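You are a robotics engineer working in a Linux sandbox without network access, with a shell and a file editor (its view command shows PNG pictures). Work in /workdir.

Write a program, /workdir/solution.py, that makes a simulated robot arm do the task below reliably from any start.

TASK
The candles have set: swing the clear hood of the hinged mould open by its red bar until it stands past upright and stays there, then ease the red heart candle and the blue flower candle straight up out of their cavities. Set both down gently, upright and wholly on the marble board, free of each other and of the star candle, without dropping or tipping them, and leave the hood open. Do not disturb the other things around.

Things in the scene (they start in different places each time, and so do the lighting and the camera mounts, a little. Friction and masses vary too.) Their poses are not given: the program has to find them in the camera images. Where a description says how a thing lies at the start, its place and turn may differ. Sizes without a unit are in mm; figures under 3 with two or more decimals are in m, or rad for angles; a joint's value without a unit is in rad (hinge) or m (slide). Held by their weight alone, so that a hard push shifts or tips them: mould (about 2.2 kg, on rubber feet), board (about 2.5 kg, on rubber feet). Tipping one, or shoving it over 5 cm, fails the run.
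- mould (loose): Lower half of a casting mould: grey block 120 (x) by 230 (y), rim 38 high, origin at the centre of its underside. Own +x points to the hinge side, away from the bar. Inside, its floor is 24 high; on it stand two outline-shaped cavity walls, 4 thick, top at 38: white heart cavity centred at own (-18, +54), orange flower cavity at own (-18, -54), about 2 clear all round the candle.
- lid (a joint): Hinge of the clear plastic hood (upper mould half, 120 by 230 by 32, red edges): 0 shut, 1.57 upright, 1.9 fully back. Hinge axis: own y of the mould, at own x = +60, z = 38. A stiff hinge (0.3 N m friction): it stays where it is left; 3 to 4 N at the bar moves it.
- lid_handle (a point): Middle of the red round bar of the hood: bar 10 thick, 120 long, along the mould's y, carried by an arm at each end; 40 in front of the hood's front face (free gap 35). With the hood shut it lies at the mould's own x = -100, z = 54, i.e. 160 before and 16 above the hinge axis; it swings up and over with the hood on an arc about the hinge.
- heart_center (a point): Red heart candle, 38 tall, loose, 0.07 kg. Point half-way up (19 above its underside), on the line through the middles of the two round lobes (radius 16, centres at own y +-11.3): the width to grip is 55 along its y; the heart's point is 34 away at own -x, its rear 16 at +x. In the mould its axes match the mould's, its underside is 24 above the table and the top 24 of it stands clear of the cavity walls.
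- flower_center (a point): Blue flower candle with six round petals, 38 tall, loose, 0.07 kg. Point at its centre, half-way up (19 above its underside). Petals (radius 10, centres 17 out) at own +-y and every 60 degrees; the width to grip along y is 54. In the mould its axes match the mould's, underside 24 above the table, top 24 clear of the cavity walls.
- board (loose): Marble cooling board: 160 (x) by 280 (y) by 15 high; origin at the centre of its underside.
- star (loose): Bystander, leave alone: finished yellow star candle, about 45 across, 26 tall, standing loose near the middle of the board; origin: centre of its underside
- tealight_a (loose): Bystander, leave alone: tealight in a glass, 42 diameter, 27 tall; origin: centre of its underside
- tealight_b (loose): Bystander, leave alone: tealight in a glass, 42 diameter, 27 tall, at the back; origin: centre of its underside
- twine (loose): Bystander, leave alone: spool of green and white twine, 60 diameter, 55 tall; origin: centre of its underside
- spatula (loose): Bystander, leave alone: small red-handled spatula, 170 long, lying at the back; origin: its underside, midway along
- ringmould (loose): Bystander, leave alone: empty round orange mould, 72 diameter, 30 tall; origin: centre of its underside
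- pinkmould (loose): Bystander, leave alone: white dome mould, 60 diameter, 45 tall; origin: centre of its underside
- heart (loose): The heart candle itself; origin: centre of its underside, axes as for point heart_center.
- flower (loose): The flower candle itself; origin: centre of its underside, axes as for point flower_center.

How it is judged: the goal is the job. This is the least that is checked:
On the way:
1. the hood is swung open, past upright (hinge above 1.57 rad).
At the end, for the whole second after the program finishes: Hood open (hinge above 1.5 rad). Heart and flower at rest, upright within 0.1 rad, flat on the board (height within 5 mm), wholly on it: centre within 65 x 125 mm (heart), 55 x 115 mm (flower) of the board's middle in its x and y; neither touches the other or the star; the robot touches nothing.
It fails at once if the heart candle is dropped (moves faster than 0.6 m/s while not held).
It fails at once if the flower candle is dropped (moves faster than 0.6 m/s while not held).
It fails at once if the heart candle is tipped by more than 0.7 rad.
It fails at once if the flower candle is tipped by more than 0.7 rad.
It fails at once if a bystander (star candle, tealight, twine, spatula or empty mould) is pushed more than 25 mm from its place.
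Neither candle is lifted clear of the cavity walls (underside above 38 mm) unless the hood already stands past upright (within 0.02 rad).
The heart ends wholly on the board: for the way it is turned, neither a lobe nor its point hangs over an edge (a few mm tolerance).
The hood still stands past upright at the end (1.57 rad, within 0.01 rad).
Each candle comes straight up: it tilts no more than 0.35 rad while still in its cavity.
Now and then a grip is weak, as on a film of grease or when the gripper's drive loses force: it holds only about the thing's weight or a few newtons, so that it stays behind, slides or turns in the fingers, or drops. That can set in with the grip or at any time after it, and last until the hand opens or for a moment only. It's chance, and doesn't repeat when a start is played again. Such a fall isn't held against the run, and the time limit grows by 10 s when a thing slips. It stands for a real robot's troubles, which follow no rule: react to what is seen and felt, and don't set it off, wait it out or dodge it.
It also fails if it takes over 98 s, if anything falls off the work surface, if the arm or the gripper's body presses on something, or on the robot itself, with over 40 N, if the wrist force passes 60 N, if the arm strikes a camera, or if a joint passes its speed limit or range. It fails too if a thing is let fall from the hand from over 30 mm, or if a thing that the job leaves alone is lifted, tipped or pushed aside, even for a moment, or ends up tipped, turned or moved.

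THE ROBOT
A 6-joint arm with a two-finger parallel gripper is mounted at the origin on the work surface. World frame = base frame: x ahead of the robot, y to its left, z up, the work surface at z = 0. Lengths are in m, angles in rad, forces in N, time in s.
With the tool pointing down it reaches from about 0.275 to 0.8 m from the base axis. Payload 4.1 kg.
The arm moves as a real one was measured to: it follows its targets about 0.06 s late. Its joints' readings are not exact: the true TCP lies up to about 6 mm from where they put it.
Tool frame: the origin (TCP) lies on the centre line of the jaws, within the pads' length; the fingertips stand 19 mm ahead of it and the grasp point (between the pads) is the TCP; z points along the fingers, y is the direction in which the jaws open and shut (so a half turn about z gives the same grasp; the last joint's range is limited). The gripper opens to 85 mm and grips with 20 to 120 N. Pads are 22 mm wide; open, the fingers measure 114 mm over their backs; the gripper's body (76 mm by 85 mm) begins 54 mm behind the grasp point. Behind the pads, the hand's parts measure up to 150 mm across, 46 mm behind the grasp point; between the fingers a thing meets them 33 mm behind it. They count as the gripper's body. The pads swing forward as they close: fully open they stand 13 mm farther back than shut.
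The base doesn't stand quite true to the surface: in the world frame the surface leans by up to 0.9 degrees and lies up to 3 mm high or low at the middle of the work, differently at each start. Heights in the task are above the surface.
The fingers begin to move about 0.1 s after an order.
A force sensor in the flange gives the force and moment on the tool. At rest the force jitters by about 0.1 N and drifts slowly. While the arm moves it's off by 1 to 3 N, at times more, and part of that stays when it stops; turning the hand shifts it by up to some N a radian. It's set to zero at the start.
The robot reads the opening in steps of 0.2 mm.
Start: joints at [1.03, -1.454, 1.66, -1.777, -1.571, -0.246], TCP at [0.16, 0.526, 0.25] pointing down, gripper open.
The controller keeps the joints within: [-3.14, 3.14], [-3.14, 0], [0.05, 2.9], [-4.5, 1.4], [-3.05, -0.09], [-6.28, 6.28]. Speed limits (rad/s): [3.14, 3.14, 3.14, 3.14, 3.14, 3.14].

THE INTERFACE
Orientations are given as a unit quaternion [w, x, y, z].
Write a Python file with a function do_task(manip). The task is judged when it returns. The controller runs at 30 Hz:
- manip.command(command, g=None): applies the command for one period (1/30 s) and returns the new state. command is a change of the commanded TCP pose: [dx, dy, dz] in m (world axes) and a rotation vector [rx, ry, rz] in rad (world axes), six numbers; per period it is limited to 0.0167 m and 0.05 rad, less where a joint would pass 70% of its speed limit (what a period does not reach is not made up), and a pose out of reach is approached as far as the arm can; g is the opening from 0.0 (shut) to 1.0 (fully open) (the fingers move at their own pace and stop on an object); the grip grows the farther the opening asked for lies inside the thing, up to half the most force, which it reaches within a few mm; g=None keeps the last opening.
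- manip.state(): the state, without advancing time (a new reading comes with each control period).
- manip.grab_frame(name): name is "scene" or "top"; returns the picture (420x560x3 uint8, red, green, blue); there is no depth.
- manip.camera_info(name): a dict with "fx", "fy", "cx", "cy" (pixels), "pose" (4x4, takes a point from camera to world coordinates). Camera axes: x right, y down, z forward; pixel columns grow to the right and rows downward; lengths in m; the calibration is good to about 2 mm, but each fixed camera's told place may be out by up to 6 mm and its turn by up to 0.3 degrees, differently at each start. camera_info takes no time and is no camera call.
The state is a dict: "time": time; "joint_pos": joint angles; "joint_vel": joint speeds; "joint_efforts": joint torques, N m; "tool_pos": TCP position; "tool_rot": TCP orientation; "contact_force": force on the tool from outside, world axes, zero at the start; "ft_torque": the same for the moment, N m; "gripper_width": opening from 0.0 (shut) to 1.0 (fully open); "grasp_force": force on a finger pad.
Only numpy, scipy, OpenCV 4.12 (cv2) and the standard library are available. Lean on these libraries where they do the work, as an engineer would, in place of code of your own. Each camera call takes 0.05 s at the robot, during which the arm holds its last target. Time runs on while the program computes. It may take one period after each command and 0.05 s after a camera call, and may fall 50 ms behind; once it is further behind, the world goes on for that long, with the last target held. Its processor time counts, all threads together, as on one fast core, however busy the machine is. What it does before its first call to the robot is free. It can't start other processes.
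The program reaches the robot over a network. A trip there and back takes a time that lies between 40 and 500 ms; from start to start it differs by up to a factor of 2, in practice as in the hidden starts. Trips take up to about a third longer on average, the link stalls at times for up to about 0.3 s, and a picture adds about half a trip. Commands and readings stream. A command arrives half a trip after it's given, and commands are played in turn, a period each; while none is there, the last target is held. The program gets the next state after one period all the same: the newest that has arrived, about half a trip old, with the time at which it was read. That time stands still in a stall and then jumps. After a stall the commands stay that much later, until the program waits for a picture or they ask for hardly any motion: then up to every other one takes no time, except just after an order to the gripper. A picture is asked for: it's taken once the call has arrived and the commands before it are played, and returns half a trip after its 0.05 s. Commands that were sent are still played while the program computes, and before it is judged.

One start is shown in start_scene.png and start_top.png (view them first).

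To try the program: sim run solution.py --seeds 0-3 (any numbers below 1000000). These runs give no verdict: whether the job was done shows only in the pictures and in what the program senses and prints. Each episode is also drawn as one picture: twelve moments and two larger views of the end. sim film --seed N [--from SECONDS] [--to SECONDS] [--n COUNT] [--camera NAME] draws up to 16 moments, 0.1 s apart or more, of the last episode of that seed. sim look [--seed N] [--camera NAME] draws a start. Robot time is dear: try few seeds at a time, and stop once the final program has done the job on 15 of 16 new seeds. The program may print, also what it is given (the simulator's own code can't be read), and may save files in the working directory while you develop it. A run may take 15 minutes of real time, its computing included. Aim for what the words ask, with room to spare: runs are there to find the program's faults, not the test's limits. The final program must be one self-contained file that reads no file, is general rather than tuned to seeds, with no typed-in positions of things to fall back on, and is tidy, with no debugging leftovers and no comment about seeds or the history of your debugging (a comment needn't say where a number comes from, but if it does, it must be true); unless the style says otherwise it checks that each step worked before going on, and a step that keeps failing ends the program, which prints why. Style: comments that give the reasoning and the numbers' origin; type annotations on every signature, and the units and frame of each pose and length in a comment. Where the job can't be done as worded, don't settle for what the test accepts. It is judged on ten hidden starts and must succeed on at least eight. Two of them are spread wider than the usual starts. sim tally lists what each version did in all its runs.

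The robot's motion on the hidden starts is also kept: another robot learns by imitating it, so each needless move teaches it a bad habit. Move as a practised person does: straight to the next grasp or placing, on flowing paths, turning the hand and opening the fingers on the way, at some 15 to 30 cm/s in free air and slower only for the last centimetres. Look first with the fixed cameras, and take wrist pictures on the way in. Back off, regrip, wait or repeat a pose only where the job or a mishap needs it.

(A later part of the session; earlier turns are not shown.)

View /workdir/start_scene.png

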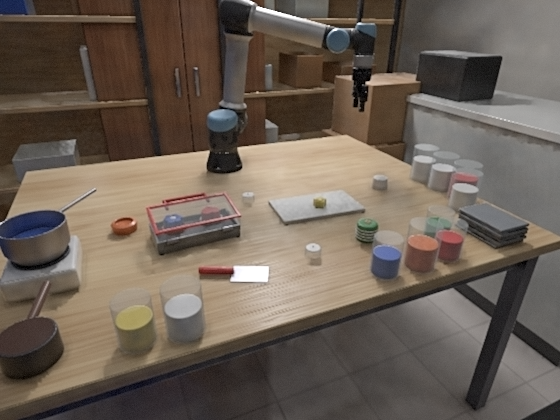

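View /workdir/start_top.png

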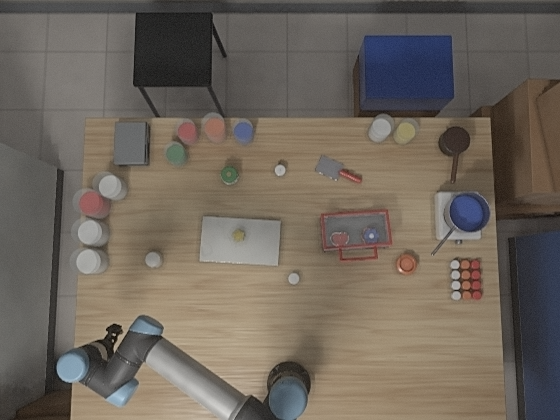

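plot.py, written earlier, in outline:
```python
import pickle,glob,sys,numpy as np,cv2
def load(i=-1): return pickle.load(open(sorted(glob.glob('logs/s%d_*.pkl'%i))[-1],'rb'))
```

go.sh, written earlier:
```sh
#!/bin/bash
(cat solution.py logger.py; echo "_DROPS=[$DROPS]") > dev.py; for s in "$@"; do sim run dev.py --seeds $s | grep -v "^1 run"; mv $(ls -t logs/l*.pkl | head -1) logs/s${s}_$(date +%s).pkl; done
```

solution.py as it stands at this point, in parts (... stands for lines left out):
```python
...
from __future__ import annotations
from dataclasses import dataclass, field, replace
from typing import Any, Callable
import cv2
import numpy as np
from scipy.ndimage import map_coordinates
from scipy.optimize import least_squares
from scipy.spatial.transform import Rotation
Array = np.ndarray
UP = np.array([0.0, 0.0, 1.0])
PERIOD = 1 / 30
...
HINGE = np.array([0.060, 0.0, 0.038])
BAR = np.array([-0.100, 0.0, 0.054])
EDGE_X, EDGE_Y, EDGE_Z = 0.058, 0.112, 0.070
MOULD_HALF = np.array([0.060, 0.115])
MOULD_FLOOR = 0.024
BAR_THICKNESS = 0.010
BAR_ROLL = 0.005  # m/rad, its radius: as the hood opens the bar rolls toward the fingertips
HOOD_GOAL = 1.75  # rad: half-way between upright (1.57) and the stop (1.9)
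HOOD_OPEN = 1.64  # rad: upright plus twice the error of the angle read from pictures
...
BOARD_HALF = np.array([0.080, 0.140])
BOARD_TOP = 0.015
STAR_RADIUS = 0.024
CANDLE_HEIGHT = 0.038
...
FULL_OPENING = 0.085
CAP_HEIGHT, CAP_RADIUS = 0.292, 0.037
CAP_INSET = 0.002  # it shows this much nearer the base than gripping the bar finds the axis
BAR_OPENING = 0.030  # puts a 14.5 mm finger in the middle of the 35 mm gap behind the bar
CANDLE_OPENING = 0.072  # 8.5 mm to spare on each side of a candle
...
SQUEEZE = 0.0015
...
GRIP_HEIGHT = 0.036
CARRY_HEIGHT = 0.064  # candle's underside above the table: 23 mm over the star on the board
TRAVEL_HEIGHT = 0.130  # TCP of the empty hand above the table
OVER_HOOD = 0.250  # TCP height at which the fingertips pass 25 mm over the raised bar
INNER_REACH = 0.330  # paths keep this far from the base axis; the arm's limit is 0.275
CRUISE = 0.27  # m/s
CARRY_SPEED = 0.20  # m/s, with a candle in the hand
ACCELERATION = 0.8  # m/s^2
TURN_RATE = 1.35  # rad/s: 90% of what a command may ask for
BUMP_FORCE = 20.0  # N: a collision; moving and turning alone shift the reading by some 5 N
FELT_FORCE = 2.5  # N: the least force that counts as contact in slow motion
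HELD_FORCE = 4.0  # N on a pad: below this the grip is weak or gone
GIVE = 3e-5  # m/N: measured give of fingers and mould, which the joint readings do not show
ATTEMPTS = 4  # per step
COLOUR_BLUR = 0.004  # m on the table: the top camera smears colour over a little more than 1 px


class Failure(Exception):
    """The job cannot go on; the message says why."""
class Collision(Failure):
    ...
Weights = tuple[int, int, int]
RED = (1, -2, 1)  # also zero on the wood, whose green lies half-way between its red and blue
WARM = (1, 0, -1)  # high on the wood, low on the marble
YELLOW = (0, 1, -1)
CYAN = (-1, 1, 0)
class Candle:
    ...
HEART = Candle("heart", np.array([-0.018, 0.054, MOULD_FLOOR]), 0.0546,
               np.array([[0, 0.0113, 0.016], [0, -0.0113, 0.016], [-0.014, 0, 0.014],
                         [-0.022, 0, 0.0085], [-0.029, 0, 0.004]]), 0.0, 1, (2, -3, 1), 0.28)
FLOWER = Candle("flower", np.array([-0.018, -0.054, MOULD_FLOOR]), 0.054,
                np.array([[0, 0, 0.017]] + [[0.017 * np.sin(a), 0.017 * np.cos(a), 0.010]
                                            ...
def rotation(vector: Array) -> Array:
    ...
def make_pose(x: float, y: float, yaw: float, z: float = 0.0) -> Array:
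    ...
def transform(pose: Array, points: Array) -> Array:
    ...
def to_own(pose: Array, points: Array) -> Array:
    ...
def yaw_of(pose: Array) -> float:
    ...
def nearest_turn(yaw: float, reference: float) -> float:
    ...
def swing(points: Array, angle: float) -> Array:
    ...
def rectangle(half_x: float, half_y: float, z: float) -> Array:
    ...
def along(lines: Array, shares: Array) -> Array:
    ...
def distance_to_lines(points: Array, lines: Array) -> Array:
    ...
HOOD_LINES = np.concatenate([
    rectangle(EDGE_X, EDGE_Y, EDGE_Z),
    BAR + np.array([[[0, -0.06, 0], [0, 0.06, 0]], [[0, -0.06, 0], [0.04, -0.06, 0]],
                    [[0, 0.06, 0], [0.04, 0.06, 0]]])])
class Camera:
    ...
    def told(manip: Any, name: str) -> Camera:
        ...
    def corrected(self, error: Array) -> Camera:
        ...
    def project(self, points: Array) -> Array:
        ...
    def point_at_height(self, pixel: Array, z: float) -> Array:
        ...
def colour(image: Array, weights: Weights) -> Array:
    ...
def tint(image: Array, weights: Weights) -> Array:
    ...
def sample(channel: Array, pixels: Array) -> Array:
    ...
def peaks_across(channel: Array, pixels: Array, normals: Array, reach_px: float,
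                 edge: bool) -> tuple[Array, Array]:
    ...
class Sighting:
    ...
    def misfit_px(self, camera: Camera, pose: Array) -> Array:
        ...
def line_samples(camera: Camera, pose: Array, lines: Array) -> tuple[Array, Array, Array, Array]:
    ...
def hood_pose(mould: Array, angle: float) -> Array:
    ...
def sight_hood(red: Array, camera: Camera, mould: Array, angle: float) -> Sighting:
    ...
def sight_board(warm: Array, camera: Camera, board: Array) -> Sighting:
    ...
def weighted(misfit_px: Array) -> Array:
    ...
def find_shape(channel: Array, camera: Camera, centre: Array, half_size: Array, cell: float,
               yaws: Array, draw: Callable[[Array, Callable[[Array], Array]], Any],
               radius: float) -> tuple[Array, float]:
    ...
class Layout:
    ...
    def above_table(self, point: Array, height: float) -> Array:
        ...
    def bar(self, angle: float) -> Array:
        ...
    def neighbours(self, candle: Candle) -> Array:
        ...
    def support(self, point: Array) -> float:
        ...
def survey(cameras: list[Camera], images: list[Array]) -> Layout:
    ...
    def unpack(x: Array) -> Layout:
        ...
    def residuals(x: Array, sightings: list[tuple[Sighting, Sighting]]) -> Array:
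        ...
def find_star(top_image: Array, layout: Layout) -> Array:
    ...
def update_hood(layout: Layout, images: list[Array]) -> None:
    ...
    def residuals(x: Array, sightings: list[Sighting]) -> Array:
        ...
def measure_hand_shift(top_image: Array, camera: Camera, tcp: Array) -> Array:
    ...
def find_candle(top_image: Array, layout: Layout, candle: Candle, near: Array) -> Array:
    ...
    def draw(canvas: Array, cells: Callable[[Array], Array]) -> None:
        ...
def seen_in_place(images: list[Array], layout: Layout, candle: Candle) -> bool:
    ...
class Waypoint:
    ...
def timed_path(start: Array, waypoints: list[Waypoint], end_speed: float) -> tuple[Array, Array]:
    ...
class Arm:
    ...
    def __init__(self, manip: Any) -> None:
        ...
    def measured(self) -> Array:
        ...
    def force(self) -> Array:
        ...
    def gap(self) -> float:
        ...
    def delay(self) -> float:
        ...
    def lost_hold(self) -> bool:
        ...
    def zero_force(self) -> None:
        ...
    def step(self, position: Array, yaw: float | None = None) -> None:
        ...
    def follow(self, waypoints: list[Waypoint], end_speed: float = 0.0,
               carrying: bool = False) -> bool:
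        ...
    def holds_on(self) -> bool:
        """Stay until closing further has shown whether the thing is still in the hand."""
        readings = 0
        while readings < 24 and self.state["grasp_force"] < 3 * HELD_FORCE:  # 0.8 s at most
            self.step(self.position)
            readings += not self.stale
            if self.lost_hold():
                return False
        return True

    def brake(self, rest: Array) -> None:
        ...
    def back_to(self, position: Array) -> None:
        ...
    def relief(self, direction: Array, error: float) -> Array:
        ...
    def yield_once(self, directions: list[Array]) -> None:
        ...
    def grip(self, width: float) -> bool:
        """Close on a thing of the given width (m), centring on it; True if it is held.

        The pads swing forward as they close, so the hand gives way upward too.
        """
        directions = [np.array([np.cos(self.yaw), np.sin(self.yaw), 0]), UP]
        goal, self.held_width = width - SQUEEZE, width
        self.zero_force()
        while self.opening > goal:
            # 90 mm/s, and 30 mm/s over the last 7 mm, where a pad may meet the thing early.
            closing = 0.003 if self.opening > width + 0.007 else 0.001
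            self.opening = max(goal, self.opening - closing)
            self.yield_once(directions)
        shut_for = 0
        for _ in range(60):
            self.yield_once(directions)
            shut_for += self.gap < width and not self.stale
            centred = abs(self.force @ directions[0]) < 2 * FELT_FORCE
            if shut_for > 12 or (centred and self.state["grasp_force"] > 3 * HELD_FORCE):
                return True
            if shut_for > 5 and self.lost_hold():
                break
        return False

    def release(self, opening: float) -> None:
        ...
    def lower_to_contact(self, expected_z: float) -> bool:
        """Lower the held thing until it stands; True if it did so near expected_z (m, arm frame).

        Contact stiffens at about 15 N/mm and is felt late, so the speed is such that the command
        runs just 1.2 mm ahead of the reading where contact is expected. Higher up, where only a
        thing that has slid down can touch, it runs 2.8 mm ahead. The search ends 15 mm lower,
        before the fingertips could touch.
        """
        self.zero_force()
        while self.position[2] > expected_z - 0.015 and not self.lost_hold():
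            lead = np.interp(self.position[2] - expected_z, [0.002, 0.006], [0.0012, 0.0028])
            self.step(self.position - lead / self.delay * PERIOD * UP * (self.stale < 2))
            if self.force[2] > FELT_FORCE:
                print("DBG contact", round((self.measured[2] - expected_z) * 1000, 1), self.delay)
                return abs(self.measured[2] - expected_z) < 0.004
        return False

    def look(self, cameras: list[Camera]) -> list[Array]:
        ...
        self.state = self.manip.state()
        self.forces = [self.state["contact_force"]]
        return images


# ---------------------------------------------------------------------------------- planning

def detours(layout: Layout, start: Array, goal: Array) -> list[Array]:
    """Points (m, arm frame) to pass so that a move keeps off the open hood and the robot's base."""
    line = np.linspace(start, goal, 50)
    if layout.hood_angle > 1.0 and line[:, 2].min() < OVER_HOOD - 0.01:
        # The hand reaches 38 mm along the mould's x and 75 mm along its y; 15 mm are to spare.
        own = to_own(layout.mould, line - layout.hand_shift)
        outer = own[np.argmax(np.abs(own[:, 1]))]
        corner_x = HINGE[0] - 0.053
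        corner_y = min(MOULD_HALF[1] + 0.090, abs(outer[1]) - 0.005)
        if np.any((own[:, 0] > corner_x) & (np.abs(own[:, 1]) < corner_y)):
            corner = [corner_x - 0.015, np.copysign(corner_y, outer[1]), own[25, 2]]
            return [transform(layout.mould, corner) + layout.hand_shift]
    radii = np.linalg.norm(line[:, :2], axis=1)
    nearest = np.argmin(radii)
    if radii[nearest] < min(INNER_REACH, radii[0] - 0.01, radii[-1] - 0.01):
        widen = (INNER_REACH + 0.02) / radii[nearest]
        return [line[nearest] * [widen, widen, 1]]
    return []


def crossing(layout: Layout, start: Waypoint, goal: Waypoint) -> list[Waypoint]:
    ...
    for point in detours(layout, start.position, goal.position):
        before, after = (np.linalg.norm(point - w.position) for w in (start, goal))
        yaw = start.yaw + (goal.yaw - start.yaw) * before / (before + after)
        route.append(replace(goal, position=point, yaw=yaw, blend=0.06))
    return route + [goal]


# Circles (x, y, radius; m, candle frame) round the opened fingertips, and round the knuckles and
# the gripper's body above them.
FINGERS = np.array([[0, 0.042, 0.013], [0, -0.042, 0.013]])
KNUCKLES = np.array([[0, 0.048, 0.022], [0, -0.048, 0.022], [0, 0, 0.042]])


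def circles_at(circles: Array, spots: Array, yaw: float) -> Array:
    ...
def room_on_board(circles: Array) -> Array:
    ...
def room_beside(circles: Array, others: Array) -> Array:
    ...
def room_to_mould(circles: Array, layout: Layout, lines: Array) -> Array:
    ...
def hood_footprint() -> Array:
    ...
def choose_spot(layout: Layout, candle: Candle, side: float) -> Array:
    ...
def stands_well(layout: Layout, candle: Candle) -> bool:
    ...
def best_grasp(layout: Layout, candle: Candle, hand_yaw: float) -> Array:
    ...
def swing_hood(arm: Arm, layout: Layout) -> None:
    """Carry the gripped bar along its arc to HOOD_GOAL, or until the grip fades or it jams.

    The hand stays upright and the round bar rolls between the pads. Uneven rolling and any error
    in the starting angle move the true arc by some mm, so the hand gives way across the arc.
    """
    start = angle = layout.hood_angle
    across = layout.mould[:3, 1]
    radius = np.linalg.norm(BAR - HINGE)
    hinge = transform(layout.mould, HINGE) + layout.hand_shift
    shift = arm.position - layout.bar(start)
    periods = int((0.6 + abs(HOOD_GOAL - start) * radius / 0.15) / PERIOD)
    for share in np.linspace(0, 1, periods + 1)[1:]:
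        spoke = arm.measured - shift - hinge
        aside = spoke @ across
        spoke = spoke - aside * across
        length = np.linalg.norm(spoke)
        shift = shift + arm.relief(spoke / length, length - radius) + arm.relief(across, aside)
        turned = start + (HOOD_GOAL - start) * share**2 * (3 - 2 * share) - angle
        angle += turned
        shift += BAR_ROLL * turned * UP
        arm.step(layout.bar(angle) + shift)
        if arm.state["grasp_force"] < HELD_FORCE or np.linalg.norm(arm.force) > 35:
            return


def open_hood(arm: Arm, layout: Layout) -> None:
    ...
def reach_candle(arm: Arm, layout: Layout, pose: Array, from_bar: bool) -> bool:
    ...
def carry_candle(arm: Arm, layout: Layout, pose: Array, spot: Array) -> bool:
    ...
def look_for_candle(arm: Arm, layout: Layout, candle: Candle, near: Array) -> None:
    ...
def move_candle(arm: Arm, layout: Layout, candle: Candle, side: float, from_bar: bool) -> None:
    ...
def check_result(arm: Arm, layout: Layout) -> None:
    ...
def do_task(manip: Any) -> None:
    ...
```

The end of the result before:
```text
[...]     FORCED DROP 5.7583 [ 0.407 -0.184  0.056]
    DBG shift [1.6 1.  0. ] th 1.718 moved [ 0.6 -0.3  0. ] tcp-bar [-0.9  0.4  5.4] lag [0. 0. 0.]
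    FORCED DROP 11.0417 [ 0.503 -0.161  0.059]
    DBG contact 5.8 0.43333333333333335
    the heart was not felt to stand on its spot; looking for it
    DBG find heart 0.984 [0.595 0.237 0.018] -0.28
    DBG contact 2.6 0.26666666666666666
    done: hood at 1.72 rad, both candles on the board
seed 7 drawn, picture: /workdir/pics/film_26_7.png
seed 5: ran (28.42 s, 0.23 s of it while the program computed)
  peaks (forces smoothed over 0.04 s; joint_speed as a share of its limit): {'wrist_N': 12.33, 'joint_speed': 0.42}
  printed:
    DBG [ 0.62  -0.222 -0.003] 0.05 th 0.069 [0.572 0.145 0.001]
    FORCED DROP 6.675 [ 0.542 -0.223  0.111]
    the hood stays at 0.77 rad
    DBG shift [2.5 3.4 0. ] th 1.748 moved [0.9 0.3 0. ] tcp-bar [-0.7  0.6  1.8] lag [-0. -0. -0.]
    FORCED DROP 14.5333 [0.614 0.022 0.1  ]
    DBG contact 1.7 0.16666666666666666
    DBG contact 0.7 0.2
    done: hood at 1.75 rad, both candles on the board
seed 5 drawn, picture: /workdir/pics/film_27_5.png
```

```bash
cd /workdir; python3 - <<'E'
s=open('solution.py').read()
def rep(a,b):
    global s
    assert s.count(a)==1,(a,s.count(a)); s=s.replace(a,b)
def between(a,b,new):
    global s
    i=s.index(a); j=s.index(b,i) if b else len(s); s=s[:i]+new+s[j:]
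between("def detours","# Circles (x, y, radius; m, candle frame)",'''def around_hood(layout: Layout, start: Array, goal: Array) -> list[Array]:
    """Points (m, arm frame) to pass so that a low move between mould and board clears the hood."""
    if layout.hood_angle < 1.0 or min(start[2], goal[2]) > OVER_HOOD - 0.01:
        return []
    ends = to_own(layout.mould, np.array([start, goal]) - layout.hand_shift)
    outbound = np.linalg.norm(ends[0, :2]) < np.linalg.norm(ends[1, :2])
    inner, outer = ends if outbound else ends[::-1]
    # The TCP stays out of a box: the hood (60 to 120 mm in x) widened by the hand (42 mm in x,
    # 70 mm in y) and 15 to 20 mm to spare, but never so far as to take in the move's own end.
    front, back, side = 0.003, 0.177, MOULD_HALF[1] + 0.090
    if front < outer[0] < back:
        side = min(side, abs(outer[1]))
    corners = [np.array([x, np.copysign(side, outer[1]), inner[2]])
               for x in (front - 0.015, min(back + 0.015, outer[0]))]
    for count in range(3):
        points = np.array([inner, *corners[:count], outer])
        x, y, _ = np.linspace(points[:-1], points[1:], 50).T
        if not np.any((front < x) & (x < back) & (np.abs(y) < side - 0.001)):
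            break
    return [transform(layout.mould, corner) + layout.hand_shift
            for corner in corners[:count][::1 if outbound else -1]]


def around_base(start: Array, goal: Array) -> list[Array]:
    """A point (m, arm frame) that bows a move outward, if it would pass too near the base."""
    line = np.linspace(start, goal, 50)
    radii = np.linalg.norm(line[:, :2], axis=1)
    if radii.min() > min(INNER_REACH, radii[0] - 0.01, radii[-1] - 0.01):
        return []
    widen = (INNER_REACH + 0.02) / radii.min()
    return [line[np.argmin(radii)] * [widen, widen, 1]]


def crossing(layout: Layout, start: Waypoint, goal: Waypoint) -> list[Waypoint]:
    """Waypoints from start to goal, both included, turning the hand evenly on the way."""
    route = [start]
    for point in (around_hood(layout, start.position, goal.position)
                  or around_base(start.position, goal.position)):
        before, after = (np.linalg.norm(point - w.position) for w in (start, goal))
        yaw = start.yaw + (goal.yaw - start.yaw) * before / (before + after)
        route.append(replace(goal, position=point, yaw=yaw, blend=0.06))
    return route + [goal]


''')
rep("        if arm.state[\"grasp_force\"] < HELD_FORCE or np.linalg.norm(arm.force) > 35:\n","        # A loose bar that is pushed along by one pad would drag the mould; that is no firm grip.\n        if arm.state[\"grasp_force\"] < FIRM_FORCE or np.linalg.norm(arm.force) > 35:\n")
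s=s.replace("3 * HELD_FORCE","FIRM_FORCE")
rep("GIVE = 3e-5","FIRM_FORCE = 12.0  # N on a pad: more than half of the usual grip\nGIVE = 3e-5")
rep("expected_z) < 0.004","expected_z) < 0.007")
open('solution.py','w').write(s)
E
cat > t6.py <<'E'
from solution import *
import solution as S
rng=np.random.default_rng(0)
class Fake:
    def __init__(s): s.p=np.array([.16,.526,.25]); s.yaw=-.295; s.t=0; s.tr=[]; s.g=1
    def state(s): return dict(time=s.t,tool_pos=s.p.copy(),tool_rot=[0,.8033,.5956,0],contact_force=np.zeros(3),grasp_force=20.,gripper_width=s.g)
    def command(s,c,g): 
        assert np.linalg.norm(c[:3])<.0167 and abs(c[5])<.05,c
        s.p=s.p+c[:3]; s.yaw+=c[5]; s.t+=1/30; s.g=g; s.tr.append([*s.p,s.yaw]); return s.state()
Arm.lower_to_contact=lambda s,z:(s.back_to(np.append(s.position[:2],z)),True)[1]
Arm.release=lambda s,o:None
res=[]
while len(res)<150:
    sg=rng.choice([-1,1]); m=make_pose(rng.uniform(.42,.70),sg*rng.uniform(.05,.32),rng.uniform(-.6,.6)); b=make_pose(rng.uniform(.38,.70),-sg*rng.uniform(.05,.34),rng.uniform(-.45,.45))
    mo=transform(m,along(rectangle(.115,.115,0)+[.005,0,0],np.linspace(0,1,20))).reshape(-1,3); ob=to_own(b,mo)
    if (np.abs(ob[:,:2])-BOARD_HALF).max(1).min()<.03: continue
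    L=Layout([],np.eye(4),m,1.75,b,np.array([rng.uniform(-.03,.03),rng.uniform(-.015,.015),0]),np.zeros(3))
    L.candles={c:m@make_pose(*c.cavity[:2],0,c.cavity[2]) for c in(HEART,FLOWER)}
    f=Fake(); a=Arm(f); a.position=f.p=L.bar(1.75); a.yaw=f.yaw=yaw_of(m)
    first,second=sorted(L.candles,key=lambda c:np.linalg.norm(L.candles[c][:3,3]-b[:3,3])); ns=np.sign(to_own(b,m[:3,3])[1])
    move_candle(a,L,first,-ns,True); move_candle(a,L,second,ns,False)
    T=np.array(f.tr); T=T[T[:,2]<.2]
    cl=min(room_to_mould(circles_at(KNUCKLES,to_own(b,t[:3])[None,:2],t[3]-yaw_of(b)),L,hood_footprint())[0] for t in T[::2])
    sp=[]
    for c,p in L.candles.items():
        at=to_own(b,p[:3,3])[None,:2]; y=yaw_of(p)-yaw_of(b); w=circles_at(c.discs,at,y)
        sp+=[room_on_board(w)[0],room_beside(np.hstack([w,circles_at(FINGERS,at,y)]),L.neighbours(c))[0]]
    res.append([cl,min(sp),np.linalg.norm(T[:,:2],axis=1).min(),f.t])
R=np.array(res); print(np.percentile(R,[0,2,10,50,100],axis=0).round(3))
E
python3 t6.py
cat > t7.py <<'E'
import solution as S
from solution import *
from plot import load
import glob,pickle
class M:
    def __init__(s,d): s.d=d
    def camera_info(s,n): return s.d[n+'_info']
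ls=S.least_squares; last=[None]
def w(*a,**k): last[0]=ls(*a,**k); return last[0]
S.least_squares=w
for f in sorted(glob.glob('logs/s*.pkl')):
    rows,pics=pickle.load(open(f,'rb')); d={p[0]+'_info':p[3] for p in pics}; cams=[Camera.told(M(d),n) for n in('top','scene')]
    tcp=np.array([.15979,.52625,.2503])+np.sum([r[0][:3] for r in rows[:pics[2][1]]],0)
    sh=measure_hand_shift(pics[2][2],cams[0],tcp); r=last[0]
    print(f[5:9],(sh*1000).round(1),round(r.x[2]-CAP_RADIUS*499.6/to_own(cams[0].pose,tcp+CAP_HEIGHT*UP)[2],2),np.median(abs(r.fun)).round(2))
E
python3 t7.py | sort -u -k1,1
```

```text
[[-0.026  0.017  0.32   9.733]
 [-0.026  0.018  0.349 10.033]
 [-0.026  0.018  0.392 10.8  ]
 [-0.026  0.018  0.487 12.35 ]
 [-0.026  0.02   0.653 15.267]]
s0_1 [-7.3 -0.6  0. ] 0.21 0.31
s10_ [-1.7  1.8  0. ] 0.15 0.25
s11_ [7.3 4.8 0. ] 0.53 0.28
s1_1 [ 6.5 -8.   0. ] 0.16 0.28
s2_1 [-8.2  1.4 -0. ] 0.14 0.38
s3_1 [-0.6  6.7  0. ] 0.4 0.33
s4_1 [ 2.2  4.  -0. ] 0.2 0.16
s5_1 [ 3.5  1.4 -0. ] 0.17 0.27
s6_1 [2.7 6.2 0. ] 0.17 0.21
s7_1 [ 0.1  3.5 -0. ] 0.38 0.37
s8_1 [-2.4  6.1 -0. ] 0.37 0.32
s999 [-0.3  6.3 -0. ] 0.31 0.43
s9_1 [-5.7 -0.1 -0. ] 0.27 0.29
```

```bash
cd /workdir; sed -i 's/T=np.array(f.tr); T=T\[T\[:,2\]<.2\]/T=np.array(f.tr)[15:]; T=T[T[:,2]<.2]/' t6.py; python3 t6.py
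```

```bash
cd /workdir; ./go.sh 20 21 22 23 24 25
```

```text
[[-6.0000e-03  1.7000e-02  3.2000e-01  9.7330e+00]
 [-4.0000e-03  1.8000e-02  3.4900e-01  1.0033e+01]
 [-0.0000e+00  1.8000e-02  3.9200e-01  1.0800e+01]
 [ 4.0000e-03  1.8000e-02  4.8700e-01  1.2350e+01]
 [ 8.0000e-03  2.0000e-02  6.5300e-01  1.5267e+01]]
```

```text
seed 20: ran (28.93 s, 0.23 s of it while the program computed)
  peaks (forces smoothed over 0.04 s; joint_speed as a share of its limit): {'wrist_N': 16.06, 'joint_speed': 0.41}
  printed:
    DBG [ 0.551 -0.324  0.004] -0.0 th 0.155 [ 0.454  0.194 -0.002]
    DBG shift [3.1 8.7 0. ] th 1.746 moved [ 0.2 -0.2  0. ] tcp-bar [0.3 1.3 5.2] lag [-0. -0.  0.]
    DBG contact 0.3 0.16666666666666666
    DBG contact 0.1 0.3
    done: hood at 1.74 rad, both candles on the board
seed 20 drawn, picture: /workdir/pics/film_28_20.png
seed 21: ran (25.62 s, 0.3 s of it while the program computed)
  peaks (forces smoothed over 0.04 s; joint_speed as a share of its limit): {'wrist_N': 13.96, 'joint_speed': 0.41}
  printed:
    DBG [0.609 0.098 0.001] -0.37 th 0.17 [ 0.431 -0.26   0.003]
    DBG shift [-3.1  0.1  0. ] th 1.749 moved [ 0.7 -0.4 -0. ] tcp-bar [-0.2  2.3  4.1] lag [-0. -0. -0.]
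    DBG contact 2.0 0.23333333333333334
    DBG contact 1.8 0.23333333333333334
    done: hood at 1.75 rad, both candles on the board
seed 21 drawn, picture: /workdir/pics/film_29_21.png
seed 22: ran (26.91 s, 0.33 s of it while the program computed)
  peaks (forces smoothed over 0.04 s; joint_speed as a share of its limit): {'wrist_N': 15.66, 'joint_speed': 0.4}
  printed:
    DBG [ 0.532 -0.074  0.   ] 0.37 th 0.06 [ 0.569  0.254 -0.001]
    DBG shift [3.2 0.6 0. ] th 1.746 moved [ 1.   0.4 -0. ] tcp-bar [0.1 0.5 5.3] lag [ 0. -0.  0.]
    DBG contact -0.6 0.16666666666666666
    DBG contact -0.9 0.3
    done: hood at 1.75 rad, both candles on the board
seed 22 drawn, picture: /workdir/pics/film_30_22.png
seed 23: ran (27.0 s, 0.28 s of it while the program computed)
  peaks (forces smoothed over 0.04 s; joint_speed as a share of its limit): {'wrist_N': 15.16, 'joint_speed': 0.41}
  printed:
    DBG [ 0.473  0.225 -0.001] -0.15 th 0.134 [ 0.486 -0.198  0.002]
    DBG shift [-3.1  1.6  0. ] th 1.774 moved [-1.8 -1.3  0. ] tcp-bar [2.  3.1 1.4] lag [-0.  0. -0.]
    DBG contact 1.0 0.3
    DBG contact 0.9 0.26666666666666666
    done: hood at 1.77 rad, both candles on the board
seed 23 drawn, picture: /workdir/pics/film_31_23.png
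seed 24: ran (27.68 s, 0.18 s of it while the program computed)
  peaks (forces smoothed over 0.04 s; joint_speed as a share of its limit): {'wrist_N': 17.1, 'joint_speed': 0.41}
  printed:
    DBG [ 0.592 -0.102 -0.001] 0.22 th 0.106 [0.466 0.275 0.001]
    DBG shift [ 3.5 -2.3  0. ] th 1.747 moved [ 0.  -0.2 -0. ] tcp-bar [1.  0.3 5.2] lag [-0.  0.  0.]
    DBG contact 2.3 0.2
    DBG contact 0.9 0.43333333333333335
    done: hood at 1.75 rad, both candles on the board
seed 24 drawn, picture: /workdir/pics/film_32_24.png
seed 25: ran (29.13 s, 0.21 s of it while the program computed)
  peaks (forces smoothed over 0.04 s; joint_speed as a share of its limit): {'wrist_N': 11.84, 'joint_speed': 0.4}
  printed:
    DBG [ 0.512  0.095 -0.001] -0.12 th 0.038 [ 0.602 -0.312  0.   ]
    DBG shift [0.7 6.1 0. ] th 1.754 moved [ 0.8 -0.4  0. ] tcp-bar [-0.1  1.3  4.7] lag [-0. -0. -0.]
    DBG contact 0.4 0.4
    DBG contact 0.3 0.4
    done: hood at 1.76 rad, both candles on the board
seed 25 drawn, picture: /workdir/pics/film_33_25.png
```

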